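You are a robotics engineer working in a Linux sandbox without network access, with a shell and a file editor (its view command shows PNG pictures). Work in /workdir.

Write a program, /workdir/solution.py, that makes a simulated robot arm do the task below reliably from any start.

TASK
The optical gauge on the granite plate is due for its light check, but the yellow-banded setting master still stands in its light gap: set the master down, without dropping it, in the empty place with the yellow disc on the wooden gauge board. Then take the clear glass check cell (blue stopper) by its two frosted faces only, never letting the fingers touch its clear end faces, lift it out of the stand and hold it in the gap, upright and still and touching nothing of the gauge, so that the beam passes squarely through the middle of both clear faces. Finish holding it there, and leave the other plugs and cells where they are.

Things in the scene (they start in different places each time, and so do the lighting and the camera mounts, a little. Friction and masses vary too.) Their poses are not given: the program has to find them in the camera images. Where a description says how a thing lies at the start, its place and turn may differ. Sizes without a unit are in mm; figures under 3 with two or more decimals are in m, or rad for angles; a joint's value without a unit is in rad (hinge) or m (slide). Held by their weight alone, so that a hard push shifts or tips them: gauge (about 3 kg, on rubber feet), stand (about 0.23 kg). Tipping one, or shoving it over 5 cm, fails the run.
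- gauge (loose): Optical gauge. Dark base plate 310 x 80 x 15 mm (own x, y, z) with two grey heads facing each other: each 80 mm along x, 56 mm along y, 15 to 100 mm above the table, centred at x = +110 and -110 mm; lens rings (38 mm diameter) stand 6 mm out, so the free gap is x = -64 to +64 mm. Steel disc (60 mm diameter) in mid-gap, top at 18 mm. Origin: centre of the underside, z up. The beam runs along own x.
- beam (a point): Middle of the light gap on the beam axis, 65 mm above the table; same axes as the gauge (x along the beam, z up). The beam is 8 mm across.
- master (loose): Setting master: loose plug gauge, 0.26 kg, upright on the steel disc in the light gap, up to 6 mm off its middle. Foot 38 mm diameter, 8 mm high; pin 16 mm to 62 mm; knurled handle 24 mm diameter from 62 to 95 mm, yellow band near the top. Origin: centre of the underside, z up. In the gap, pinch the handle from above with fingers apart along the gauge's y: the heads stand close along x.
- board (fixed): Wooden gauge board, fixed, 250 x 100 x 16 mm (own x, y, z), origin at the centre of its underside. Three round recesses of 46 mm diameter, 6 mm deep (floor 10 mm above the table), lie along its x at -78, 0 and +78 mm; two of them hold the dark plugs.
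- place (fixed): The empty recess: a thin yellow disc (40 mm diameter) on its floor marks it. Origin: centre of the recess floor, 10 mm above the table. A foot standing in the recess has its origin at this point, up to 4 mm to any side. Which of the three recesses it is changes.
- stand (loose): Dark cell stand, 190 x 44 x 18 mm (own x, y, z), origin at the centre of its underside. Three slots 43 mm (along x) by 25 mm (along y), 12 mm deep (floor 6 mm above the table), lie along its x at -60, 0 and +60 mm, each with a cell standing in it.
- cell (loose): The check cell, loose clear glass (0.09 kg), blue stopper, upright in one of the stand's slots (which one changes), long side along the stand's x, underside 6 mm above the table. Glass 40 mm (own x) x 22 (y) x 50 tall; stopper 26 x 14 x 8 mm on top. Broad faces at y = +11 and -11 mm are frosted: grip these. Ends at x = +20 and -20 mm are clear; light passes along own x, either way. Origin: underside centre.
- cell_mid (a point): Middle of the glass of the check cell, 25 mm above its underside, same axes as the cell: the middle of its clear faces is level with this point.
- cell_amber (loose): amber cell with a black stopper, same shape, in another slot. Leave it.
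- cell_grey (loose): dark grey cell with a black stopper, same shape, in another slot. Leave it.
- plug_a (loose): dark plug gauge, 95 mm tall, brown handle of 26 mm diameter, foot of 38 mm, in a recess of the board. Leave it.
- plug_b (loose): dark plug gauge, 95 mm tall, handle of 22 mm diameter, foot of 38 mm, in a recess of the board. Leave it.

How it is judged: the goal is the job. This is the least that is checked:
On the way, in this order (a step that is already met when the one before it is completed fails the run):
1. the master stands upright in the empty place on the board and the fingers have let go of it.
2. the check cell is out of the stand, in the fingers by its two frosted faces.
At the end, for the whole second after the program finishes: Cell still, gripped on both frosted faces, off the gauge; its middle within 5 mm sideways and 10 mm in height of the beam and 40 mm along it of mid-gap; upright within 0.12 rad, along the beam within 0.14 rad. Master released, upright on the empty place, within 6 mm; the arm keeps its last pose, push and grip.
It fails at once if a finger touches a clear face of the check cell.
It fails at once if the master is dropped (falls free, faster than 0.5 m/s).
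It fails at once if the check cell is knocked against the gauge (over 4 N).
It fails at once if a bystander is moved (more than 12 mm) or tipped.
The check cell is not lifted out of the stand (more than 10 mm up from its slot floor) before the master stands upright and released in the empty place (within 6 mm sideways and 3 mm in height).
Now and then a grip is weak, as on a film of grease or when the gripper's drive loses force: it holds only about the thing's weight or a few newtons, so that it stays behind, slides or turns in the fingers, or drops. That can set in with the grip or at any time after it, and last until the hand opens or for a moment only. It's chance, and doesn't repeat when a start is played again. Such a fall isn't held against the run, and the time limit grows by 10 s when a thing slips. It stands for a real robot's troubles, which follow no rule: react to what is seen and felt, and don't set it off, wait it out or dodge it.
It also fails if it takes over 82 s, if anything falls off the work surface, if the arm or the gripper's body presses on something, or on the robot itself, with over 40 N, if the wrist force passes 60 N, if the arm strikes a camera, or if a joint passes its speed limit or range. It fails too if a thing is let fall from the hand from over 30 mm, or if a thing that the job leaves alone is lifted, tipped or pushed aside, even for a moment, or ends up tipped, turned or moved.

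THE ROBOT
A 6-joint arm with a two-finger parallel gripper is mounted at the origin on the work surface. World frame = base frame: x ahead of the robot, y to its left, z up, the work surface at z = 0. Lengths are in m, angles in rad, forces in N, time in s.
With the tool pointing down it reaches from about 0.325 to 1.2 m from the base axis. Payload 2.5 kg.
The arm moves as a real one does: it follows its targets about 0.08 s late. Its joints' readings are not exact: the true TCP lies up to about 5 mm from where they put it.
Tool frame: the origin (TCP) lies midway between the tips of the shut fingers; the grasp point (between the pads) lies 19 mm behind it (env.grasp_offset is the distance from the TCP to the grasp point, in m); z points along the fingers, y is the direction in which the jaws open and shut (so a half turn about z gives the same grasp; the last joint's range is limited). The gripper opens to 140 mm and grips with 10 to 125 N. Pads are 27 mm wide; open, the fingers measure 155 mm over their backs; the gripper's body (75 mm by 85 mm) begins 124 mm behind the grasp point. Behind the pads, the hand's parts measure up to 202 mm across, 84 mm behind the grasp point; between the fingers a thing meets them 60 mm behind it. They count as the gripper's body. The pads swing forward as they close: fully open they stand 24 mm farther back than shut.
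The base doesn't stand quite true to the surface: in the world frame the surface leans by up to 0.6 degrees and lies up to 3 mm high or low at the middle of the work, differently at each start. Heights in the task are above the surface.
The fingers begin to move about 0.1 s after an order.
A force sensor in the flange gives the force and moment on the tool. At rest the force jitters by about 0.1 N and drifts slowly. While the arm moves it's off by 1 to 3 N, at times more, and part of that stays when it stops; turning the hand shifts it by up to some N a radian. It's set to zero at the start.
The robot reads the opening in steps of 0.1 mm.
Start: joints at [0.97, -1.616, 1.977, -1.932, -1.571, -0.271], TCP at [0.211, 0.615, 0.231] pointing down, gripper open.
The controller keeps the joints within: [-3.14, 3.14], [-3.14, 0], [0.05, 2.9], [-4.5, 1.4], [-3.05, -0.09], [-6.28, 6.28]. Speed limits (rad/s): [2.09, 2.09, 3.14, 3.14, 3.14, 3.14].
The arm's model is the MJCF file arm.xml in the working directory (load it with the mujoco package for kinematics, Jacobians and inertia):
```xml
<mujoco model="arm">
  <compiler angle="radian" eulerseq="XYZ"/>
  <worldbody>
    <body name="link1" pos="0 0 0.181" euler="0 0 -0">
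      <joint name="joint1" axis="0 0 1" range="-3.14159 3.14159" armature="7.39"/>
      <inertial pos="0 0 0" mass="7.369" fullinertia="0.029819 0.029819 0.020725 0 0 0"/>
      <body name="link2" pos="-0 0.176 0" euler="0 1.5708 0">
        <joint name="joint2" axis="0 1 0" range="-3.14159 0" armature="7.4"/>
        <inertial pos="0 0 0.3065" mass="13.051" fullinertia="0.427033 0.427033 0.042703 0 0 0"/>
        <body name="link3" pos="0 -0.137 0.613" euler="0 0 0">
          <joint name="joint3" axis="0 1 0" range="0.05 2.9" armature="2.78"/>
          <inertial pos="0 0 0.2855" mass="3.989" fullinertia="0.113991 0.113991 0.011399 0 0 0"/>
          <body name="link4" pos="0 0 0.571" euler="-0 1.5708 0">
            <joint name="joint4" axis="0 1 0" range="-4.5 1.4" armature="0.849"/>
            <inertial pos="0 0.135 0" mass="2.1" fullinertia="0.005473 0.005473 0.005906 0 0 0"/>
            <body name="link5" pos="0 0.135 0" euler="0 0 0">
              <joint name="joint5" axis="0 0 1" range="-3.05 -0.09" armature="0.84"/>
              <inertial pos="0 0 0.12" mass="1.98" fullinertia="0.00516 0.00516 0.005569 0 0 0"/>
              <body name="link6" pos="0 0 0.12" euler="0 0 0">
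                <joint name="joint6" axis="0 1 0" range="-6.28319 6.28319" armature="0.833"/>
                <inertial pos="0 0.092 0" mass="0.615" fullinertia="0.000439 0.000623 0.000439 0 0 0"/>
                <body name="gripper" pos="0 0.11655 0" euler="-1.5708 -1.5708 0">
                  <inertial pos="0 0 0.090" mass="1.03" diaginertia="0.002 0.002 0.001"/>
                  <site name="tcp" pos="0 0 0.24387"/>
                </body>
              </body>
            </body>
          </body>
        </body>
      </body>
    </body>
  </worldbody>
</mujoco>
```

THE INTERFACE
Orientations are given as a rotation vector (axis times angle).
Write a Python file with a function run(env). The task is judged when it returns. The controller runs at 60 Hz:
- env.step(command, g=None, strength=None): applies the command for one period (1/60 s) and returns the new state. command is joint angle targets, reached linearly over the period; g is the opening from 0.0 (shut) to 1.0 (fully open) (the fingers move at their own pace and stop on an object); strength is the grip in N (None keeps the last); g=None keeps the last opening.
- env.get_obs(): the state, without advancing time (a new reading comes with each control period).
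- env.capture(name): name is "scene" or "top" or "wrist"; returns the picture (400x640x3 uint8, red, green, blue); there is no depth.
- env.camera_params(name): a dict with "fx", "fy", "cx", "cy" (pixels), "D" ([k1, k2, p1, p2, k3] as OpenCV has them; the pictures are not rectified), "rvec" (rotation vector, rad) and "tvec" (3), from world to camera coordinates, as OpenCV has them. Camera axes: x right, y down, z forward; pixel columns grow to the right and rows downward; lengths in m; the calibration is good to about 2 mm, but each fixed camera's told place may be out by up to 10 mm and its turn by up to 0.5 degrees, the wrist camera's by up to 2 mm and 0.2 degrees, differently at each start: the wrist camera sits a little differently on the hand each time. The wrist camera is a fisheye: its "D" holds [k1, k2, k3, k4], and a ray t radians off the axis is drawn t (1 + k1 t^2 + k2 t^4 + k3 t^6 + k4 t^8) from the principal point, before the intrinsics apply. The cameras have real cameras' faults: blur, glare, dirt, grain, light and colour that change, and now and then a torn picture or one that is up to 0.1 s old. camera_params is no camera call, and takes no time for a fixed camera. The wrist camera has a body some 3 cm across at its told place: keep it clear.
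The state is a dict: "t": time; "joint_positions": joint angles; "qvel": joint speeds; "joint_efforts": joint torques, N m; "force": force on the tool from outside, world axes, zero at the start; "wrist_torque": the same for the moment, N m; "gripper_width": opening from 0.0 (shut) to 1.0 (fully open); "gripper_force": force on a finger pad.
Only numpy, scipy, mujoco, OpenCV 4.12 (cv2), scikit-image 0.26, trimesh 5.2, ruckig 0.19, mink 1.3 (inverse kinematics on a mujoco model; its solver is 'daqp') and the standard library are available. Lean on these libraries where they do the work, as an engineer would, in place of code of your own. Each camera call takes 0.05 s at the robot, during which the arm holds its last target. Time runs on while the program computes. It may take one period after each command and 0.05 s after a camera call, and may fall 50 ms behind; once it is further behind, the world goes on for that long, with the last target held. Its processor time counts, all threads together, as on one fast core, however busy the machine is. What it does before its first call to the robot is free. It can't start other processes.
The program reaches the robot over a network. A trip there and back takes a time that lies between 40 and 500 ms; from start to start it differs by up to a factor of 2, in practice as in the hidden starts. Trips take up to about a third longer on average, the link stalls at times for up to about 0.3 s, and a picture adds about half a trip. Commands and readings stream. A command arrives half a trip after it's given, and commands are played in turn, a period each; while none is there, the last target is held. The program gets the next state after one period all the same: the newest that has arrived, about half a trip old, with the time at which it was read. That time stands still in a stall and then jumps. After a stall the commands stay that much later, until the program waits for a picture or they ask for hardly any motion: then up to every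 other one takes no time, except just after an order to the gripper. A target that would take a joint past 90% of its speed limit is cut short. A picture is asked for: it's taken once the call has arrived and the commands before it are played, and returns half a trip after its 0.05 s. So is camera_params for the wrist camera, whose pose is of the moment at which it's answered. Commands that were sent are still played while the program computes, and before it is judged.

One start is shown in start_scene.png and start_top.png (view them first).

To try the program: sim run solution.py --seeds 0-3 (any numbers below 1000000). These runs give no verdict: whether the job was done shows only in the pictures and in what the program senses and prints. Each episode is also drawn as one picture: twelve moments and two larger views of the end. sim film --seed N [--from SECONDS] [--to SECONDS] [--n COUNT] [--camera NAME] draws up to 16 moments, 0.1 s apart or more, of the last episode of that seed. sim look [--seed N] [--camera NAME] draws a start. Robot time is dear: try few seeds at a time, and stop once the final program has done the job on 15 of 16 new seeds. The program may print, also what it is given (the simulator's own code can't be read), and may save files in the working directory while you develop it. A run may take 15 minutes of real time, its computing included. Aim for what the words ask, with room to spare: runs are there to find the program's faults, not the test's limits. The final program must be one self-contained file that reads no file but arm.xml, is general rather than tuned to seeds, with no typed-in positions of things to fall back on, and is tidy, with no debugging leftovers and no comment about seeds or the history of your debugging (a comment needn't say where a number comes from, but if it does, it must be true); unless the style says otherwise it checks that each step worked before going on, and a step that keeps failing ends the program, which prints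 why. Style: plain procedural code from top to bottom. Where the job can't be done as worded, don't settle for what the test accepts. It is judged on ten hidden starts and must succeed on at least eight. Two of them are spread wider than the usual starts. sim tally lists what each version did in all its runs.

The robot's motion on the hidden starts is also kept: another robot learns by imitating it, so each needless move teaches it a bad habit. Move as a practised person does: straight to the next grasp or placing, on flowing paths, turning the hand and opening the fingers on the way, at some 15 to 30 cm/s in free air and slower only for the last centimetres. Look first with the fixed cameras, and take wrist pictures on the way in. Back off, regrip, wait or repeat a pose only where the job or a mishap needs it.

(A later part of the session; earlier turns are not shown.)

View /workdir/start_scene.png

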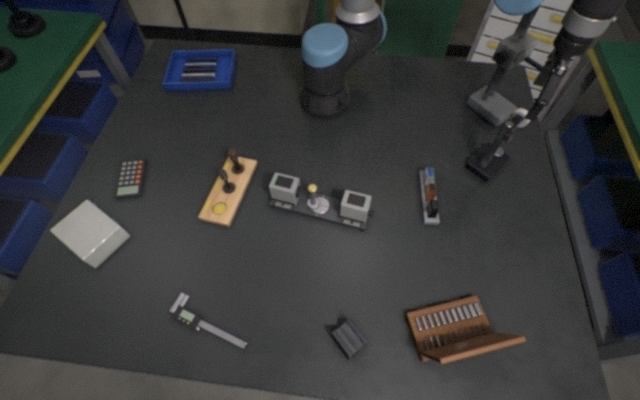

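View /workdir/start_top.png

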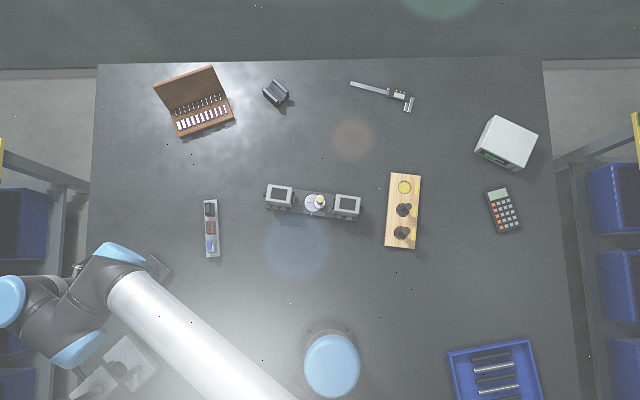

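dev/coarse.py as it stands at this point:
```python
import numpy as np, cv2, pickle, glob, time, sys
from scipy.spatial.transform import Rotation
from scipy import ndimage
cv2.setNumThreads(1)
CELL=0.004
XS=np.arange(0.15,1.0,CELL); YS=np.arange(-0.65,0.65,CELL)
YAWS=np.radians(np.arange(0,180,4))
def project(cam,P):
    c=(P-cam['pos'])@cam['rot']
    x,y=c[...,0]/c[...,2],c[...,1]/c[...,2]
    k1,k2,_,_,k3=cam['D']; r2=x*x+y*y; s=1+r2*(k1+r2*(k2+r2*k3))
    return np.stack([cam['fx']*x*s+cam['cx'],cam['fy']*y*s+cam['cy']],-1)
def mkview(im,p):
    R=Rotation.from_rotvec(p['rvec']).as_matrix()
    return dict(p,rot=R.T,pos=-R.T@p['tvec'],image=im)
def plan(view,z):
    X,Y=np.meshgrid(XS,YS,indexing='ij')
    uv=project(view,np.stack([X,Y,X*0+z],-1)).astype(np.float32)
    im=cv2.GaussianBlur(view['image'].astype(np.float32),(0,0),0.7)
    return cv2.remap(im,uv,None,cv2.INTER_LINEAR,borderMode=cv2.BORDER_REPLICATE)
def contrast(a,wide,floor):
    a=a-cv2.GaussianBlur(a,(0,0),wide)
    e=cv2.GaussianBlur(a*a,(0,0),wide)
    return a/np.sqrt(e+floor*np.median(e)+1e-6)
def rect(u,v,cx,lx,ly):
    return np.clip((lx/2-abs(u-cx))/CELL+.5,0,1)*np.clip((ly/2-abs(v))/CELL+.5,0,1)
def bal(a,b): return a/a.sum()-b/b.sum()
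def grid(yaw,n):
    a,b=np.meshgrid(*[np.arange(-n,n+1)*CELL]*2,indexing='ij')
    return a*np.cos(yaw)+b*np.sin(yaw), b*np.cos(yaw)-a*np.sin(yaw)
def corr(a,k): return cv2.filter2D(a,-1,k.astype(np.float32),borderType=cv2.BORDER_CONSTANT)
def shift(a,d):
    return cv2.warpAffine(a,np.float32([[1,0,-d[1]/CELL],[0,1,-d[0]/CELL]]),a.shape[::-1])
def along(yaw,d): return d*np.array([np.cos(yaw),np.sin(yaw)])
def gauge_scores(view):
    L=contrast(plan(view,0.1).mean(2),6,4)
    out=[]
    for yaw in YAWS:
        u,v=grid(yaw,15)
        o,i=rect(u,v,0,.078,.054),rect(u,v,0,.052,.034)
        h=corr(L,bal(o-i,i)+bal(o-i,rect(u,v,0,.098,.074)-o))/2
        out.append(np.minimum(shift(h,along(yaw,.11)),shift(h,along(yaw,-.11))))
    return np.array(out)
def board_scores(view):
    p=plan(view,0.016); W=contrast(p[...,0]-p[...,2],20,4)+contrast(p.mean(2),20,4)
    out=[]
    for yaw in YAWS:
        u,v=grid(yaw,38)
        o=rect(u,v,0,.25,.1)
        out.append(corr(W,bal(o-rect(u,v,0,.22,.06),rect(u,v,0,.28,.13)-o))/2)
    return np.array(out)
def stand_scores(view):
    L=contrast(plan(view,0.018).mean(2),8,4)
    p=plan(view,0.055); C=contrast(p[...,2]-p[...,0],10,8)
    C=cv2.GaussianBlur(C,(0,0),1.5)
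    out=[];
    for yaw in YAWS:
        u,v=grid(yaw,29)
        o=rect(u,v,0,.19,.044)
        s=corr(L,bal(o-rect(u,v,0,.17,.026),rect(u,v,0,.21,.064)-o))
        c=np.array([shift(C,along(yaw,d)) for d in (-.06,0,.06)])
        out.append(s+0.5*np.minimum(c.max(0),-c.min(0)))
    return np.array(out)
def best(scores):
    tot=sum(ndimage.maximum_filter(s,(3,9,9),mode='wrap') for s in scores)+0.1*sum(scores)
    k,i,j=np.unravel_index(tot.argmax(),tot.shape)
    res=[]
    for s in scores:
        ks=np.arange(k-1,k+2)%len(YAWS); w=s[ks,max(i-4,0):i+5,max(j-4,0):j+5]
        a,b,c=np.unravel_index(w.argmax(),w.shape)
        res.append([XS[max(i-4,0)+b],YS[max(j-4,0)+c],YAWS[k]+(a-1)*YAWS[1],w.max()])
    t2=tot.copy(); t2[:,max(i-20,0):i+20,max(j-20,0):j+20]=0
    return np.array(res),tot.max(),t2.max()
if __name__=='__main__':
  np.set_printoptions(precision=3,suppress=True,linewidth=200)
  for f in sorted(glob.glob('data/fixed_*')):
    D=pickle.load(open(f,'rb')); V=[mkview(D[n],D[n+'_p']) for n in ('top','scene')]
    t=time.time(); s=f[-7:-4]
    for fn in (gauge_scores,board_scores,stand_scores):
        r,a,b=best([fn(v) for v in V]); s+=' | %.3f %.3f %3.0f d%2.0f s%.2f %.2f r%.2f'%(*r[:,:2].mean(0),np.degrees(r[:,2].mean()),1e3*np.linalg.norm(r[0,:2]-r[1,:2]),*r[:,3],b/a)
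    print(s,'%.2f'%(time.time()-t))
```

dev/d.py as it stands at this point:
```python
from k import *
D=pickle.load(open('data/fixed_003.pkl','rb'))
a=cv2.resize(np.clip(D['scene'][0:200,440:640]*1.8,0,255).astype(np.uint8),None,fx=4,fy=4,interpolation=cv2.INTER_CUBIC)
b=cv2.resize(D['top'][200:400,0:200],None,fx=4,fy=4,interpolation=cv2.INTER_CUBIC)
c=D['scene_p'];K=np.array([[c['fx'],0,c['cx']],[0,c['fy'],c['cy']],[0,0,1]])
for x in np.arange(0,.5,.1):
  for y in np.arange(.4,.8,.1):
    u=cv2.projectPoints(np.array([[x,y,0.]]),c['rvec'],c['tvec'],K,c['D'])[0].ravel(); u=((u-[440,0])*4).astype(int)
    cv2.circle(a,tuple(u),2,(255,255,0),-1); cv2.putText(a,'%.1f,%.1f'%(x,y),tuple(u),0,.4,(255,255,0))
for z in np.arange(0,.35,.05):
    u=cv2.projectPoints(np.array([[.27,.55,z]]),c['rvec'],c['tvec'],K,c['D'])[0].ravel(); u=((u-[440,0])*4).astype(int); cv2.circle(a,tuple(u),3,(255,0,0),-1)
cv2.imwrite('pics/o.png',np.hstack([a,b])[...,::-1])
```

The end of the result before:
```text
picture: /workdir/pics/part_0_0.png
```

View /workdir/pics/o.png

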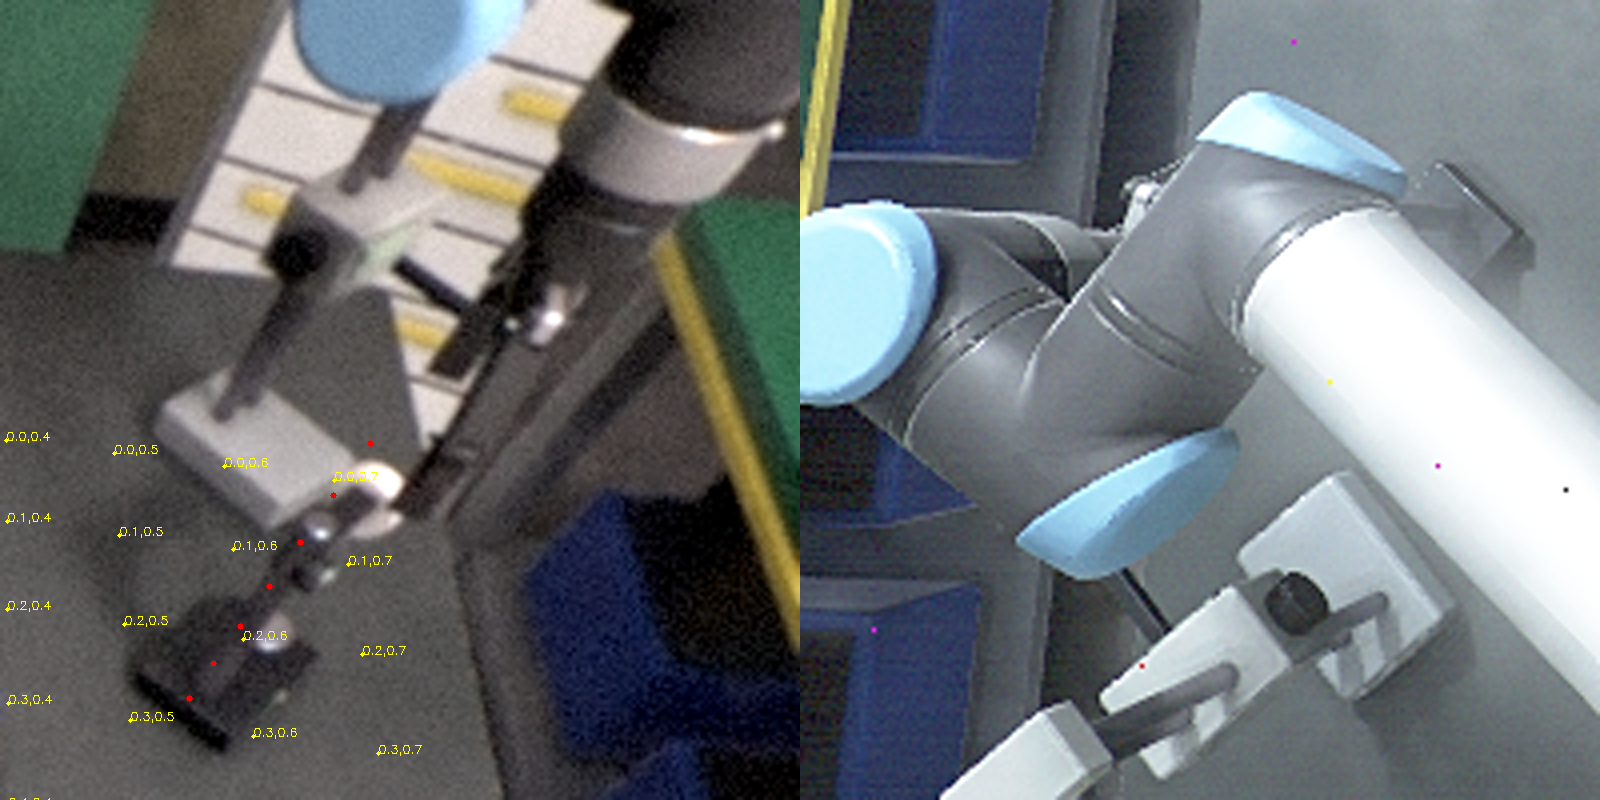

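```bash
cd /workdir; cat > dev/p_head.py <<'E'
"""Light check of the optical gauge.

The setting master goes from the light gap to its place on the board, then the
check cell is held in the beam.  The fixed cameras find the three fixtures; a
wrist picture above each one gives its exact pose by fitting known outlines.

A pose is [x, y, z, yaw] of a thing's origin in the world.  Units: m, rad, s, N.
"""
from itertools import permutations
from types import SimpleNamespace

import cv2
import mink
import mujoco
import numpy as np
from scipy.spatial.transform import Rotation

cv2.setNumThreads(1)

# Sizes of the things
HEAD_X, HEAD_TOP = 0.110, 0.100
DISC_TOP, BEAM_HEIGHT = 0.018, 0.065
MASTER_HEIGHT, HANDLE_WIDTH = 0.095, 0.024
BOARD_TOP, RECESS_FLOOR, RECESS_X = 0.016, 0.010, (-0.078, 0.0, 0.078)
STAND_TOP, SLOT_FLOOR, SLOT_X = 0.018, 0.006, (-0.060, 0.0, 0.060)
GLASS_HEIGHT, CELL_HEIGHT, CELL_WIDTH = 0.050, 0.058, 0.022
STROKE = 0.140

# Colour contrasts, as weights on red, green and blue
LIGHT = np.array([1, 1, 1]) / 3
YELLOW = np.array([0.5, 0.5, -1])
BLUE = np.array([-1.0, 0, 1])


class Failure(Exception):
    """A step of the job cannot be done."""


E
cat > dev/p_vision.py <<'E'
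# ---------------------------------------------------------------- geometry

def turn(yaw):
    return Rotation.from_rotvec([0, 0, yaw]).as_matrix()


def offset(pose, x=0.0, y=0.0, z=0.0):
    """The pose moved along its own axes."""
    return np.append(pose[:3] + turn(pose[3]) @ [x, y, z], pose[3])


def nearest_yaw(yaw, reference):
    """Of the yaws that lie half turns apart, the one nearest the reference."""
    return reference + (yaw - reference + np.pi / 2) % np.pi - np.pi / 2


# ---------------------------------------------------------------- pictures

def make_view(picture, params, fisheye=False):
    """A picture together with the lens and the pose of its camera."""
    axes = Rotation.from_rotvec(params["rvec"]).as_matrix().T
    return SimpleNamespace(
        image=cv2.GaussianBlur(picture.astype(np.float32), (0, 0), 0.7),
        K=np.array([[params["fx"], 0, params["cx"]], [0, params["fy"], params["cy"]], [0, 0, 1]]),
        D=np.asarray(params["D"], float), axes=axes, centre=-axes @ params["tvec"], fisheye=fisheye)


def project(view, points):
    local = ((points - view.centre) @ view.axes).reshape(-1, 1, 3)
    lens = cv2.fisheye if view.fisheye else cv2
    pixels = lens.projectPoints(local, np.zeros(3), np.zeros(3), view.K, view.D)[0]
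    return pixels.reshape(*points.shape[:-1], 2)


def sample(view, pixels):
    """The colours at a table of pixel positions."""
    return cv2.remap(view.image, pixels.astype(np.float32), None, cv2.INTER_LINEAR,
                     borderMode=cv2.BORDER_REPLICATE)


# ---------------------------------------------------------------- outline fitting
# An outline has one row per edge point: its place (3), its outward normal (3)
# and the colour contrast (3) by which the inside differs from the outside.

def edge(start, end, normal, colour, count):
    share = (np.arange(count)[:, None] + 0.5) / count
    points = np.add(start, share * np.subtract(end, start))
    return np.hstack([points, np.tile([*normal, *colour], (count, 1))])


def rectangle(x, z, length, width, colour, spacing=0.006):
    a, b = length / 2, width / 2
    along, across = round(length / spacing), round(width / spacing)
    return np.vstack(
        [edge((x - a, s * b, z), (x + a, s * b, z), (0, s, 0), colour, along) for s in (-1, 1)]
        + [edge((x + s * a, -b, z), (x + s * a, b, z), (s, 0, 0), colour, across) for s in (-1, 1)])


def circle(z, diameter, colour, count=24):
    angle = np.linspace(0, 2 * np.pi, count, endpoint=False)
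    normal = np.column_stack([np.cos(angle), np.sin(angle), np.zeros(count)])
    return np.hstack([normal * diameter / 2 + [0, 0, z], normal, np.tile(colour, (count, 1))])


# Each head has a light top with a dark panel in it.
GAUGE = np.vstack([rectangle(x, HEAD_TOP + 0.001, 0.050, 0.036, -LIGHT) for x in (-HEAD_X, HEAD_X)])
BOARD = rectangle(0, BOARD_TOP, 0.250, 0.100, LIGHT, 0.007)
MASTER = circle(MASTER_HEIGHT, HANDLE_WIDTH, YELLOW)
STOPPER = rectangle(0, CELL_HEIGHT, 0.026, 0.014, BLUE, 0.003)
STAND = rectangle(0, STAND_TOP, 0.190, 0.044, LIGHT, 0.005)


def finger_outline(gap):
    """The fingertips as the wrist camera sees them, about the TCP with z up."""
    side, inner, outer = 0.0115, gap / 2, gap / 2 + 0.0072
    rows = []
    for s in (-1, 1):
        rows.append(edge((side, s * outer, 0.003), (side, s * outer, 0.036), (0, s, 0), -LIGHT, 14))
        rows.append(edge((side, s * (inner + 0.002), 0), (side, s * outer, 0), (1, 0, 0), -LIGHT, 4))
    return np.vstack(rows)


def linearise(view, outline, pose):
    """Pixels of the outline, its normals in the picture and d(pixel)/d(pose)."""
    step = 1e-4
    rotation = turn(pose[3])
    lever = outline[:, :3] @ rotation.T
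    nudges = [0 * lever, outline[:, 3:6] @ rotation.T, *(0 * lever + axis for axis in np.eye(3)),
              np.cross([0, 0, 1], lever)]
    pixels = project(view, pose[:3] + lever + step * np.array(nudges))
    rates = (pixels[1:] - pixels[0]) / step
    normals = rates[0] / np.linalg.norm(rates[0], axis=1, keepdims=True)
    return pixels[0], normals, rates[1:]


def edge_contrast(view, outline, pixels, normals):
    """Inside minus outside for each candidate (row) and edge point (column)."""
    step = sample(view, pixels - normals) - sample(view, pixels + normals)
    return np.einsum("hnc,nc->hn", step, outline[:, 6:].astype(np.float32))


def search(views, outline, pose, reach, swing):
    """The best pose on a grid within +-reach in x and y and +-swing in yaw."""
    shifts = np.linspace(-reach, reach, 2 * int(np.ceil(reach / 0.002)) + 1)
    turns = np.linspace(-swing, swing, 2 * int(np.ceil(swing / 0.025)) + 1)
    changes = np.stack(np.meshgrid(shifts, shifts, [0.0], turns), -1).reshape(-1, 4)
    sparse = outline[::1 + len(outline) // 50]
    score = 0
    for view in views:
        pixels, normals, rates = linearise(view, sparse, pose)
        moved = (pixels + np.tensordot(changes, rates, 1)).astype(np.float32)
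        contrast = edge_contrast(view, sparse, moved, normals.astype(np.float32))
        score = score + np.tanh(contrast / np.hypot(2 * contrast.std(), 3.0)).mean(axis=1)
    return pose + changes[np.argmax(score)]


def fit(views, outline, guess, spread, reach=0.0, swing=0.0):
    """Fit an outline to the edges in the views.

    `spread` is the standard deviation of the guess.  Returns the pose and the
    share of the outline that lies on a clear edge in the best view.
    """
    pose = search(views, outline, guess, reach, swing) if reach else guess.copy()
    slides = np.linspace(-3, 3, 25)
    for tolerance in (1.5, 1.0, 0.7, 0.7, 0.7):
        information = np.diag(1 / np.square(spread))
        pull = information @ (guess - pose)
        support = 0.0
        for view in views:
            pixels, normals, rates = linearise(view, outline, pose)
            contrast = edge_contrast(view, outline, pixels + slides[:, None, None] * normals, normals)
            peak = np.argmax(contrast * np.exp(-0.1 * slides[:, None] ** 2), axis=0)
            near = np.abs(slides[:, None] - slides[peak]) <= 1.0
            height = np.max(contrast * near, axis=0)
            mass = np.clip(contrast - 0.7 * height, 0, None) * near + 1e-9 * near
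            miss = slides @ mass / mass.sum(axis=0)
            clear = np.clip(height / (4 * noise_level(view, outline, pixels)), 0, 1) ** 2
            weight = clear / (1 + (miss / tolerance) ** 2) ** 2
            jacobian = np.einsum("pnk,nk->np", rates, normals)
            information = information + jacobian.T @ (weight[:, None] * jacobian) / 0.7 ** 2
            pull = pull + jacobian.T @ (weight * miss) / 0.7 ** 2
            support = max(support, np.mean(clear * (np.abs(miss) < 0.8)))
        pose = pose + np.linalg.solve(information, pull)
    return pose, support


def noise_level(view, outline, pixels):
    """The contrast that grain alone gives around the outline."""
    u, v = np.clip(pixels.mean(axis=0), 40, np.subtract(view.image.shape[1::-1], 40)).astype(int)
    patch = view.image[v - 40:v + 40:2, u - 40:u + 40:2] @ outline[0, 6:]
    return np.hypot(1.5 * np.median(np.abs(np.diff(patch, axis=1))), 1.5)


# ---------------------------------------------------------------- survey of the table

GRID = 0.005
GRID_ORIGIN = np.array([0.15, -0.75])
GRID_SHAPE = (180, 300)
YAWS = np.radians(np.arange(0, 180, 6))


def plan_view(view, height):
    """The picture redrawn on the level plane at a height: rows along x, columns along y."""
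    plane = np.column_stack([[0, GRID, 0], [GRID, 0, 0], [*GRID_ORIGIN, height] - view.centre])
    maps = cv2.initUndistortRectifyMap(view.K, view.D, np.linalg.inv(view.axes.T @ plane), np.eye(3),
                                       GRID_SHAPE[::-1], cv2.CV_32FC1)
    return cv2.remap(view.image, *maps, cv2.INTER_LINEAR, borderMode=cv2.BORDER_REPLICATE)


def standout(plan, colour, scale):
    """How far each spot differs from its surroundings, whatever the exposure."""
    def blur(image):
        return cv2.stackBlur(image, (2 * round(2.4 * scale / GRID) + 1,) * 2)
    detail = plan @ colour.astype(np.float32)
    detail = detail - blur(detail)
    energy = np.abs(blur(detail * detail))
    return detail / np.sqrt(energy + 4 * np.median(energy) + 1e-3)


def band_kernels(inner, outer):
    """For each yaw, a kernel that averages between two rectangles (length, width)."""
    half = int(np.hypot(*outer) / 2 / GRID) + 1
    x, y = np.mgrid[-half:half + 1, -half:half + 1] * GRID
    kernels = []
    for yaw in YAWS:
        u, v = x * np.cos(yaw) + y * np.sin(yaw), y * np.cos(yaw) - x * np.sin(yaw)
        small, large = (np.clip((length / 2 - abs(u)) / GRID + 0.5, 0, 1)
                        * np.clip((width / 2 - abs(v)) / GRID + 0.5, 0, 1) for length, width in (inner, outer))
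        kernels.append((large - small) / np.sum(large - small))
    return np.float32(kernels)


def frame_kernels(hole, rim, surround, hole_weight=0.0):
    """Kernels that answer to a rectangular rim brighter than its surround (and its hole)."""
    outside = band_kernels(rim, surround)

    def padded(kernels):
        margin = (outside.shape[1] - kernels.shape[1]) // 2
        return np.pad(kernels, ((0, 0), (margin, margin), (margin, margin)))
    return (padded(band_kernels(hole, rim)) - (1 - hole_weight) * outside
            - hole_weight * padded(band_kernels((0, 0), hole)))


HEAD_KERNELS = frame_kernels((0.050, 0.036), (0.078, 0.054), (0.098, 0.074), 0.5)
BOARD_KERNELS = frame_kernels((0.220, 0.060), (0.250, 0.100), (0.280, 0.130))
STAND_KERNELS = frame_kernels((0.170, 0.026), (0.190, 0.044), (0.210, 0.064))


def shifted(image, yaw, distance):
    """The map of the values found a distance further along a direction."""
    dx, dy = distance / GRID * np.cos(yaw), distance / GRID * np.sin(yaw)
    return cv2.warpAffine(image, np.float32([[1, 0, -dy], [0, 1, -dx]]), image.shape[::-1])


def gauge_scores(view):
    light = standout(plan_view(view, HEAD_TOP), LIGHT, 0.024)
    for yaw, kernel in zip(YAWS, HEAD_KERNELS):
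        head = cv2.filter2D(light, -1, kernel)
        yield np.minimum(shifted(head, yaw, HEAD_X), shifted(head, yaw, -HEAD_X))


def board_scores(view):
    plan = plan_view(view, BOARD_TOP)
    wood = (standout(plan, -BLUE, 0.08) + standout(plan, LIGHT, 0.08)) / 2
    for kernel in BOARD_KERNELS:
        yield cv2.filter2D(wood, -1, kernel)


def stand_scores(view):
    """A light rim with a blue and an amber cell in it and nothing coloured beside it."""
    light = standout(plan_view(view, STAND_TOP), LIGHT, 0.032)
    tint = cv2.blur(standout(plan_view(view, SLOT_FLOOR + GLASS_HEIGHT), BLUE, 0.04), (3, 3))
    colourful = cv2.blur(np.abs(tint), (7, 7))
    for yaw, kernel in zip(YAWS, STAND_KERNELS):
        slots = np.array([shifted(tint, yaw, x) for x in SLOT_X])
        cells = np.minimum(slots.max(axis=0), -slots.min(axis=0))
        beside = np.maximum(*(shifted(colourful, yaw + np.pi / 2, y) for y in (-0.05, 0.05)))
        yield cv2.filter2D(light, -1, kernel) + 0.5 * np.minimum(cells, 2) - beside


def best_match(views, scorer):
    """The pose that scores best in all views, which may disagree by 2 cm or so, and its score."""
    scores = np.array([list(scorer(view)) for view in views])
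    slack = np.ones((7, 7), np.uint8)
    total = sum(np.array([cv2.dilate(s, slack) for s in maps]) + 0.2 * maps for maps in scores)
    k, i, j = np.unravel_index(np.argmax(total), total.shape)
    #DBG
    return np.array([*(GRID_ORIGIN + GRID * np.array([i, j])), 0, YAWS[k]]), total[k, i, j] / len(views)


def colour_at(view, pose, radius):
    """The mean colour of a level spot."""
    spot = np.vstack([circle(0, d, LIGHT, 8)[:, :3] for d in (radius, 2 * radius)])
    return sample(view, project(view, pose[:3] + spot[None]))[0].mean(axis=0)


def votes(view, poses, colour, radius):
    """How much each of the spots stands out among them by a colour."""
    values = np.array([colour_at(view, pose, radius) @ colour for pose in poses])
    return (values - values.mean()) / np.hypot(values.std(), 4.0)


E
cat > dev/t1.py <<'E'
import pickle,glob,time
src=open('dev/p_head.py').read()+open('dev/p_vision.py').read().replace('#DBG','t2=total.copy(); t2[:,max(i-16,0):i+16,max(j-16,0):j+16]=0; global RU; RU=(t2.max()/total.max(),GRID_ORIGIN+GRID*np.array(np.unravel_index(t2.argmax(),t2.shape)[1:]))')
exec(src)
np.set_printoptions(precision=2,suppress=True,linewidth=200)
for f in sorted(glob.glob('data/fixed_*')):
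    D=pickle.load(open(f,'rb')); t=time.time(); V=[make_view(D[n],D[n+'_p']) for n in ('top','scene')]
    s=f[-7:-4]
    for fn,ol in ((gauge_scores,GAUGE),(board_scores,BOARD),(stand_scores,STAND)):
        p,sc=best_match(V,fn); F=[fit([v],ol,p,[.02,.02,.0001,.1],.024,.075) for v in V]
        s+=' | %.3f %.3f %3.0f s%.2f r%.2f q%.2f %.2f d%2.0f %4.1f'%(*p[:2],np.degrees(p[3]),sc,RU[0],F[0][1],F[1][1],1e3*np.linalg.norm((F[0][0]-F[1][0])[:2]),np.degrees(F[0][0][3]-F[1][0][3]))
    print(s,RU[1],'%.2f'%(time.time()-t))
E
OMP_NUM_THREADS=1 python dev/t1.py
```

```text
000 | 0.470 0.070  72 s1.57 r0.30 q1.00 0.98 d20 -0.5 | 0.405 -0.225 168 s1.76 r0.60 q1.00 0.74 d16 -0.5 | 0.405 0.425 174 s1.78 r0.85 q0.87 0.51 d22 -0.2 [0.48 0.42] 0.77
001 | 0.655 0.070 108 s1.26 r0.43 q1.00 0.96 d22 -0.4 | 0.585 -0.300   0 s1.80 r0.58 q1.00 0.93 d22  0.1 | 0.570 0.400   6 s1.63 r0.64 q0.83 0.56 d21 -0.1 [0.48 0.41] 0.73
002 | 0.440 0.045  78 s1.43 r0.37 q1.00 1.00 d12 -0.5 | 0.390 -0.265 168 s1.84 r0.57 q1.00 0.84 d15 -0.7 | 0.415 0.400  12 s1.69 r0.72 q0.80 0.51 d13 -0.2 [0.49 0.42] 0.70
003 | 0.455 0.030  90 s1.09 r0.56 q1.00 1.00 d 9  0.0 | 0.435 -0.310   0 s1.82 r0.58 q0.99 0.62 d12 -0.0 | 0.410 0.360   0 s2.01 r0.39 q0.88 0.65 d 8 -0.0 [ 0.83 -0.21] 0.67
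004 | 0.690 -0.030  78 s1.32 r0.42 q1.00 1.00 d 2 -0.5 | 0.605 -0.355   0 s1.98 r0.60 q1.00 0.78 d 7 -1.0 | 0.595 0.280   0 s2.55 r0.48 q0.93 0.72 d 3 -1.0 [0.71 0.3 ] 0.69
005 | 0.570 0.115  84 s1.73 r0.49 q1.00 1.00 d 3 -0.9 | 0.450 -0.195 174 s1.80 r0.59 q1.00 0.88 d 8 -0.9 | 0.490 0.405  12 s1.53 r0.57 q0.91 0.58 d 6 -0.4 [ 0.82 -0.22] 0.70
006 | 0.640 -0.025  84 s1.48 r0.49 q1.00 1.00 d 7 -0.1 | 0.580 -0.370  12 s1.79 r0.55 q1.00 0.93 d10  0.2 | 0.545 0.315   0 s2.31 r0.73 q0.91 0.83 d 9 -0.0 [0.62 0.31] 0.68
007 | 0.670 -0.015  78 s1.20 r0.52 q1.00 1.00 d10  0.2 | 0.605 -0.365 174 s1.90 r0.54 q1.00 0.88 d12  0.3 | 0.585 0.270   0 s2.33 r0.43 q1.00 0.79 d 8  1.0 [0.67 0.27] 0.70
008 | 0.545 -0.035 102 s1.37 r0.44 q1.00 1.00 d11  0.1 | 0.470 -0.390 174 s1.88 r0.62 q1.00 0.88 d12 -0.1 | 0.495 0.255 168 s2.48 r0.66 q0.88 0.97 d13  0.0 [0.57 0.24] 0.71
009 | 0.620 -0.060 102 s1.24 r0.45 q1.00 1.00 d13 -0.4 | 0.505 -0.385 168 s1.53 r0.55 q1.00 0.90 d12 -0.6 | 0.500 0.295  12 s1.82 r0.68 q0.64 0.46 d 6  0.5 [0.58 0.31] 0.71
010 | 0.665 0.010  78 s1.77 r0.32 q1.00 1.00 d 8 -0.4 | 0.555 -0.280 174 s1.94 r0.57 q1.00 0.88 d10  0.1 | 0.545 0.380 174 s1.86 r0.88 q0.87 0.63 d 8  0.1 [0.62 0.38] 0.69
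011 | 0.420 -0.115  72 s1.07 r0.54 q1.00 0.48 d10  0.0 | 0.415 -0.440   0 s1.48 r0.61 q1.00 0.89 d10 -0.1 | 0.390 0.205 168 s2.18 r0.37 q0.97 0.96 d11 -0.5 [0.49 0.19] 0.66
012 | 0.565 0.125  78 s1.80 r0.38 q1.00 1.00 d 8  0.1 | 0.540 -0.210   0 s1.81 r0.62 q1.00 0.96 d 7 -0.1 | 0.545 0.450  18 s2.00 r0.57 q0.83 0.55 d16 -0.2 [0.46 0.43] 0.71
013 | 0.605 0.060  84 s1.35 r0.45 q1.00 1.00 d13  0.0 | 0.540 -0.260   6 s1.82 r0.57 q1.00 1.00 d13  0.0 | 0.545 0.375  18 s1.97 r0.57 q1.00 0.59 d15 -0.3 [0.62 0.4 ] 0.70
014 | 0.485 -0.065 102 s1.75 r0.31 q1.00 1.00 d 3  0.1 | 0.395 -0.385 168 s1.95 r0.57 q1.00 0.91 d 5  0.2 | 0.400 0.265 162 s2.58 r0.34 q0.94 0.91 d 7  0.3 [0.32 0.29] 0.71
015 | 0.565 0.135  72 s1.42 r0.48 q1.00 0.98 d 4 -0.1 | 0.485 -0.180  12 s1.91 r0.59 q1.00 1.00 d 4  0.5 | 0.480 0.470   6 s2.18 r0.60 q0.85 0.51 d 9  1.1 [0.56 0.49] 0.70
016 | 0.690 0.045  84 s1.68 r0.38 q1.00 1.00 d21  0.1 | 0.590 -0.260   6 s1.73 r0.59 q1.00 0.86 d25 -0.1 | 0.620 0.360   6 s1.88 r0.85 q0.88 0.62 d19  0.1 [0.54 0.35] 0.70
017 | 0.615 0.040  84 s1.54 r0.48 q1.00 1.00 d19 -0.6 | 0.520 -0.300   6 s1.72 r0.56 q1.00 0.95 d24 -0.4 | 0.460 0.375  12 s1.76 r0.62 q0.67 0.32 d12  0.2 [0.54 0.4 ] 0.70
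018 | 0.455 -0.095  78 s1.16 r0.57 q1.00 0.92 d 4  0.2 | 0.395 -0.455   6 s1.68 r0.55 q0.98 0.87 d 5  0.3 | 0.420 0.190 168 s2.23 r0.64 q1.00 0.70 d 5 -0.1 [0.5  0.18] 0.69
019 | 0.635 -0.060  78 s1.22 r0.41 q1.00 1.00 d16 -0.2 | 0.575 -0.380   0 s1.71 r0.61 q1.00 0.89 d18 -0.1 | 0.575 0.265   0 s2.39 r0.66 q0.93 0.74 d15  1.3 [0.66 0.27] 0.66
020 | 0.505 -0.120  90 s1.68 r0.42 q1.00 0.78 d 6  0.9 | 0.465 -0.455 174 s1.67 r0.55 q1.00 0.76 d 8  0.6 | 0.460 0.190   6 s2.25 r0.74 q0.99 0.73 d 8 -0.0 [0.54 0.2 ] 0.71
021 | 0.565 0.105  78 s1.13 r0.65 q1.00 0.92 d17 -0.1 | 0.495 -0.225   6 s1.89 r0.58 q1.00 0.79 d13 -0.2 | 0.465 0.400   0 s1.86 r0.68 q0.87 0.56 d17 -0.3 [0.38 0.4 ] 0.71
022 | 0.600 0.035  96 s1.61 r0.34 q1.00 1.00 d11  0.0 | 0.520 -0.280 168 s1.78 r0.57 q1.00 0.85 d14 -0.4 | 0.520 0.380 174 s1.79 r0.74 q0.78 0.77 d 8  0.3 [0.44 0.39] 0.69
023 | 0.490 -0.005  78 s1.39 r0.36 q1.00 1.00 d13 -0.3 | 0.420 -0.345 174 s1.91 r0.58 q1.00 0.87 d14 -0.3 | 0.415 0.340 162 s2.31 r0.64 q0.85 0.93 d12 -0.4 [0.33 0.36] 0.69
```

```bash
cd /workdir; cat > dev/t2.py <<'E'
import pickle,glob,time,cProfile,pstats
exec(open('dev/p_head.py').read()+open('dev/p_vision.py').read())
D=pickle.load(open('data/fixed_005.pkl','rb'))
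def f():
    V=[make_view(D[n],D[n+'_p']) for n in ('top','scene')]
    for fn,ol in ((gauge_scores,GAUGE),(board_scores,BOARD),(stand_scores,STAND)):
        p,sc=best_match(V,fn); F=[fit([v],ol,p,[.02,.02,.0001,.1],.024,.075) for v in V]
cProfile.run('f()','/tmp/pr'); pstats.Stats('/tmp/pr').sort_stats('tottime').print_stats(12)
E
OMP_NUM_THREADS=1 python dev/t2.py
```

```text
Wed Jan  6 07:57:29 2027    /tmp/pr

         12664 function calls in 0.714 seconds

   Ordered by: internal time
   List reduced from 172 to 12 due to restriction <12>

   ncalls  tottime  percall  cumtime  percall filename:lineno(function)
      180    0.502    0.003    0.502    0.003 {filter2D}
      420    0.079    0.000    0.079    0.000 {warpAffine}
      185    0.023    0.000    0.023    0.000 {built-in method numpy.array}
       80    0.018    0.000    0.018    0.000 {remap}
        9    0.012    0.001    0.030    0.003 <string>:283(<genexpr>)
      180    0.011    0.000    0.011    0.000 {dilate}
       62    0.006    0.000    0.231    0.004 <string>:267(stand_scores)
       66    0.005    0.000    0.005    0.000 {built-in method numpy._core._multiarray_umath.c_einsum}
       20    0.005    0.000    0.005    0.000 {stackBlur}
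      374    0.004    0.000    0.004    0.000 {method 'reduce' of 'numpy.ufunc' objects}
       36    0.003    0.000    0.003    0.000 {projectPoints}
        2    0.003    0.002    0.003    0.002 {GaussianBlur}
```

```bash
cd /workdir; python - <<'E'
s=open('dev/p_vision.py').read()
a=s.index('def band_kernels'); b=s.index('def shifted')
s=s[:a]+'''def rim_filters(hole, rim, surround, hole_weight=0.0):
    """For each yaw, the spectrum of a filter for a rim lighter than its surround (and its hole).

    The three are nested rectangles, given as (length, width).
    """
    x, y = np.meshgrid(*(GRID * n * fft.fftfreq(n) for n in GRID_SHAPE), indexing="ij")
    filters = []
    for yaw in YAWS:
        u, v = x * np.cos(yaw) + y * np.sin(yaw), y * np.cos(yaw) - x * np.sin(yaw)
        small, medium, large = (np.clip((length / 2 - abs(u)) / GRID + 0.5, 0, 1)
                                * np.clip((width / 2 - abs(v)) / GRID + 0.5, 0, 1)
                                for length, width in (hole, rim, surround))
        inside, band, outside = (area / area.sum() for area in (small, medium - small, large - medium))
        filters.append(fft.rfft2(band - hole_weight * inside - (1 - hole_weight) * outside))
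    return np.complex64(filters)


HEAD_FILTERS = rim_filters((0.050, 0.036), (0.078, 0.054), (0.098, 0.074), 0.5)
BOARD_FILTERS = rim_filters((0.220, 0.060), (0.250, 0.100), (0.280, 0.130))
STAND_FILTERS = rim_filters((0.170, 0.026), (0.190, 0.044), (0.210, 0.064))


def filtered(image, filters):
    return fft.irfft2(fft.rfft2(image) * filters, GRID_SHAPE)


'''+s[b:]
s=s.replace('''    for yaw, kernel in zip(YAWS, HEAD_KERNELS):
        head = cv2.filter2D(light, -1, kernel)
''','''    for yaw, head in zip(YAWS, filtered(light, HEAD_FILTERS)):
''').replace('''    for kernel in BOARD_KERNELS:
        yield cv2.filter2D(wood, -1, kernel)
''','''    yield from filtered(wood, BOARD_FILTERS)
''').replace("for yaw, kernel in zip(YAWS, STAND_KERNELS):","for yaw, rim in zip(YAWS, filtered(light, STAND_FILTERS)):").replace("yield cv2.filter2D(light, -1, kernel) + 0.5","yield rim + 0.5")
s=s.replace('''STAND = rectangle(0, STAND_TOP, 0.190, 0.044, LIGHT, 0.005)
''','''# The stand about the check cell, for each slot that the cell may be in.
STANDS = [np.vstack([rectangle(-x, STAND_TOP - SLOT_FLOOR, 0.190, 0.044, LIGHT, 0.008, 0.004), STOPPER])
          for x in SLOT_X]
''').replace('''def rectangle(x, z, length, width, colour, spacing=0.006):
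    a, b = length / 2, width / 2
    along, across = round(length / spacing), round(width / spacing)
''','''def rectangle(x, z, length, width, colour, along, across):
    a, b = length / 2, width / 2
''').replace("-LIGHT) for x in (-HEAD","-LIGHT, 10, 8) for x in (-HEAD").replace("LIGHT, 0.007)","LIGHT, 30, 16)").replace("BLUE, 0.003)","BLUE, 8, 5)").replace("LIGHT, 0.008, 0.004)","LIGHT, 24, 12)")
s=s.replace('''    patch = view.image[v - 40:v + 40:2, u - 40:u + 40:2] @ outline[0, 6:]
    return np.hypot(1.5 * np.median(np.abs(np.diff(patch, axis=1))), 1.5)''','''    steps = np.diff(view.image[v - 40:v + 40:4, u - 40:u + 40:2], axis=1).reshape(-1, 3)
    return np.hypot(1.5 * np.sqrt(np.pi / 2) * np.median(np.abs(steps @ outline[:, 6:].T), axis=0), 1.5)''').replace("1.5 * np.sqrt(np.pi / 2) *","1.5 *").replace("around the outline.","at each point of the outline.")
s=s.replace('''        for view in views:
            pixels, normals, rates = linearise(view, outline, pose)
            contrast = edge_contrast(view, outline, pixels + slides''','''        for view, noise in zip(views, noises):
            pixels, normals, rates = linearise(view, outline, pose)
            contrast = edge_contrast(view, outline, pixels + slides''').replace("noise_level(view, outline, pixels)), 0","noise), 0").replace('''    slides = np.linspace(-3, 3, 25)
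''','''    noises = [noise_level(view, outline, pose) for view in views]
    slides = np.linspace(-3, 3, 25)
''').replace("def noise_level(view, outline, pixels)","def noise_level(view, outline, pose)").replace("np.clip(pixels.mean(axis=0), 40","np.clip(project(view, pose[:3]), 40")
open('dev/p_vision.py','w').write(s)
h=open('dev/p_head.py').read().replace("from itertools import permutations\n","").replace("from scipy.spatial","from scipy import fft, ndimage\nfrom scipy.spatial")
open('dev/p_head.py','w').write(h)
E
cat > dev/p_find.py <<'E'
# ---------------------------------------------------------------- finding the things

def find_cell_in_stand(views, guess, spread, reach, swing):
    """Fit the check cell together with the stand around it, whichever slot it is in."""
    return max((fit(views, stand, guess, spread, reach, swing) for stand in STANDS), key=lambda found: found[1])


def survey(views):
    """The gauge, the board, the empty recess (x on the board) and the check cell, to about 1 cm."""
    spread = [0.02, 0.02, 1e-4, 0.1]

    def in_each_view(name, scorer, outline):
        guess, score = best_match(views, scorer)
        found = [fit([view], outline, guess, spread, 0.024, 0.075) for view in views]
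        if score < 0.7 or max(support for _, support in found) < 0.5:
            raise Failure(f"the fixed cameras do not show the {name}")
        return found

    def blend(found):
        poses, supports = zip(*found)
        return np.average(poses, axis=0, weights=np.array(supports) ** 4)

    gauges = in_each_view("gauge", gauge_scores, GAUGE)
    gauge = blend(gauges)
    for view, (seen, support) in zip(views, gauges):
        if support > 0.4:
            view.centre = view.centre + (gauge - seen)[:3]

    boards = in_each_view("board", board_scores, BOARD)
    emptiness = sum(votes(view, [offset(board, x, 0, RECESS_FLOOR) for x in RECESS_X], YELLOW + LIGHT, 0.012)
                    for view, (board, _) in zip(views, boards))

    stand, score = best_match(views, stand_scores)
    if score < 0.9:
        raise Failure("the fixed cameras do not show the stand")
    slots = [offset(stand, x, 0, SLOT_FLOOR) for x in SLOT_X]
    blueness = sum(votes(view, [offset(slot, z=CELL_HEIGHT) for slot in slots], BLUE, 0.007) for view in views)
    cell, support = find_cell_in_stand(views, slots[np.argmax(blueness)], spread, 0.012, 0.075)
    #DBG2
    return gauge, blend(boards), RECESS_X[np.argmax(emptiness)], cell


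E
cat > dev/t1.py <<'E'
import pickle,glob,time
src=open('dev/p_head.py').read()+open('dev/p_vision.py').read()+open('dev/p_find.py').read().replace('#DBG2','print(emptiness,blueness,"%.2f"%support,end=" ")')
exec(src)
np.set_printoptions(precision=2,suppress=True,linewidth=200)
def draw(v,items,c,r=60,k=3):
    u=project(v,c[:3]).astype(int); im=np.pad(v.image,((r,r),(r,r),(0,0)))[u[1]:u[1]+2*r,u[0]:u[0]+2*r]; im=np.clip(im*255/np.percentile(im,99.5),0,255).astype(np.uint8)
    im=cv2.resize(im,None,fx=k,fy=k,interpolation=cv2.INTER_CUBIC)
    for ol,p in items:
        for q in project(v,p[:3]+ol[:,:3]@turn(p[3]).T): cv2.circle(im,tuple(np.round((q-u+r+.5)*k-.5).astype(int)),0 if k<4 else 1,(255,0,0),-1)
    return im
if __name__=='__main__':
  T=[]
  for f in sorted(glob.glob('data/fixed_*')):
    D=pickle.load(open(f,'rb')); t=time.time(); V=[make_view(D[n],D[n+'_p']) for n in ('top','scene')]
    g,b,x,c=survey(V); t=time.time()-t
    ms=[fit(v,MASTER,offset(g,z=DISC_TOP),[.008,.008,1e-4,1e-4],.018,0) for v in ([V[0]],[V[1]],V)]
    print(f[-7:-4],'%.2f'%t,*[(1e3*(turn(-g[3])@(m-g)[:3])[:2],round(float(s),2)) for m,s in ms])
    T.append(np.hstack([draw(V[0],[(STOPPER,c)],c,35,2),draw(V[0],[(circle(.01,.04,LIGHT),offset(b,x))],offset(b,x),35,2),draw(V[1],[(MASTER,ms[2][0])],offset(g,z=.1),14,5)]))
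  cv2.imwrite('pics/o.png',np.vstack([np.hstack(T[i:i+4]) for i in range(0,24,4)])[...,::-1])
E
OMP_NUM_THREADS=1 python dev/t1.py
```

View /workdir/pics/o.png

```text
[-1.6   2.81 -1.22] [ 2.67 -1.88 -0.79] 0.90 000 0.25 (array([5.37, 8.07]), 0.33) (array([8.51, 4.88]), 0.92) (array([7.82, 7.02]), 0.92)
[ 2.82 -1.39 -1.43] [ 2.68 -1.8  -0.88] 0.86 001 0.23 (array([-8.94,  9.88]), 0.71) (array([-9.69,  7.28]), 0.46) (array([-8.85,  9.31]), 0.58)
[-1.5   2.82 -1.32] [-0.82  2.73 -1.91] 0.82 002 0.22 (array([15.91,  4.88]), 0.33) (array([12.37,  7.17]), 0.83) (array([14.96,  8.26]), 0.83)
[-1.36 -1.46  2.82] [ 2.68 -0.63 -2.05] 0.87 003 0.23 (array([1.38, 1.16]), 0.33) (array([-3.62, -1.62]), 0.96) (array([-1.22, -1.57]), 0.83)
[-1.4   2.82 -1.42] [-1.79 -0.93  2.72] 0.97 004 0.22 (array([-8.46,  0.6 ]), 0.58) (array([-6.46, -3.91]), 0.62) (array([-7.62,  0.16]), 0.62)
[ 2.82 -1.28 -1.54] [-0.19  2.48 -2.29] 0.86 005 0.25 (array([7.81, 6.45]), 0.71) (array([9.18, 3.03]), 0.75) (array([11.09,  4.47]), 0.75)
[ 2.82 -1.34 -1.48] [-0.99  2.75 -1.76] 0.93 006 0.24 (array([3.13, 5.24]), 0.38) (array([4.69, 2.64]), 0.67) (array([4.07, 4.28]), 0.58)
[-1.32 -1.49  2.82] [-1.69  2.75 -1.06] 0.99 007 0.25 (array([-5.92,  7.16]), 0.33) (array([-3.55,  3.79]), 0.71) (array([-4.59,  6.05]), 0.54)
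[-1.55  2.82 -1.26] [ 2.75 -1.86 -0.89] 0.96 008 0.24 (array([12.84, 10.29]), 0.38) (array([14.54,  8.85]), 0.58) (array([16.07, 11.44]), 0.42)
[-1.53 -1.29  2.82] [ 2.63 -2.12 -0.51] 0.90 009 0.24 (array([2.21, 9.14]), 0.16) (array([2.71, 3.81]), 0.88) (array([2.92, 5.63]), 0.71)
[ 2.82 -1.34 -1.48] [-0.46  2.53 -2.08] 0.90 010 0.24 (array([0.8 , 0.93]), 0.54) (array([ 1.38, -2.78]), 0.75) (array([ 2.59, -0.85]), 0.62)
[-0.68  2.64 -1.97] [ 2.64 -0.62 -2.02] 1.00 011 0.24 (array([-0.89, -2.88]), 0.29) (array([-1.83,  1.05]), 0.57) (array([-2.45, -0.85]), 0.57)
[-1.46  2.82 -1.37] [-2.09  2.67 -0.57] 0.84 012 0.24 (array([-8.46, -7.9 ]), 0.46) (array([-12.52,  -4.72]), 0.88) (array([-12.3 ,  -5.77]), 0.92)
[ 2.83 -1.4  -1.42] [-0.99 -1.78  2.76] 0.96 013 0.24 (array([-0.3 ,  5.63]), 0.46) (array([-2.22,  3.26]), 1.0) (array([-1.1 ,  4.29]), 0.79)
[ 2.82 -1.3  -1.52] [-1.85 -0.9   2.75] 0.98 014 0.23 (array([4.33, 5.09]), 0.33) (array([ 1.24, -0.62]), 1.0) (array([ 2.23, -0.75]), 0.96)
[ 2.82 -1.44 -1.38] [-0.44  2.61 -2.16] 0.88 015 0.25 (array([1.35, 1.8 ]), 0.33) (array([-0.45, -4.18]), 1.0) (array([ 1.21, -3.43]), 0.83)
[-1.44 -1.38  2.81] [ 2.71 -1.83 -0.88] 0.83 016 0.24 (array([0.11, 0.49]), 0.54) (array([ 1.24, -4.49]), 0.5) (array([ 3.63, -2.34]), 0.54)
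[ 2.82 -1.34 -1.48] [-0.2  -2.27  2.47] 0.90 017 0.24 (array([3.89, 4.49]), 0.62) (array([1.76, 2.76]), 0.92) (array([2.19, 4.52]), 0.67)
[-1.04  2.77 -1.73] [ 2.62 -1.9  -0.71] 1.00 018 0.24 (array([7.48, 3.05]), 0.67) (array([1.07, 0.51]), 0.88) (array([4.54, 3.18]), 0.62)
[-1.47  2.81 -1.34] [-0.95 -1.8   2.76] 0.99 019 0.24 (array([-8.86, -1.62]), 0.33) (array([-3.93, -3.99]), 0.46) (array([-8.17, -2.66]), 0.54)
[-1.58 -1.22  2.8 ] [-0.89 -1.8   2.69] 0.99 020 0.24 (array([-0.78,  0.5 ]), 0.58) (array([-1.83, -4.75]), 1.0) (array([-1.98, -4.72]), 1.0)
[-1.41 -1.39  2.8 ] [ 2.46 -2.04 -0.42] 0.89 021 0.22 (array([-3.79,  5.99]), 0.33) (array([0.32, 4.05]), 1.0) (array([0.52, 4.22]), 1.0)
[-1.31 -1.51  2.82] [-0.76 -1.96  2.73] 0.82 022 0.24 (array([2.55, 7.03]), 0.5) (array([0.42, 2.65]), 1.0) (array([2.71, 4.87]), 0.71)
[ 2.82 -1.35 -1.47] [-0.32 -2.23  2.56] 0.92 023 0.22 (array([0.92, 8.  ]), 0.33) (array([0.2 , 2.52]), 1.0) (array([0.61, 3.45]), 0.92)
```

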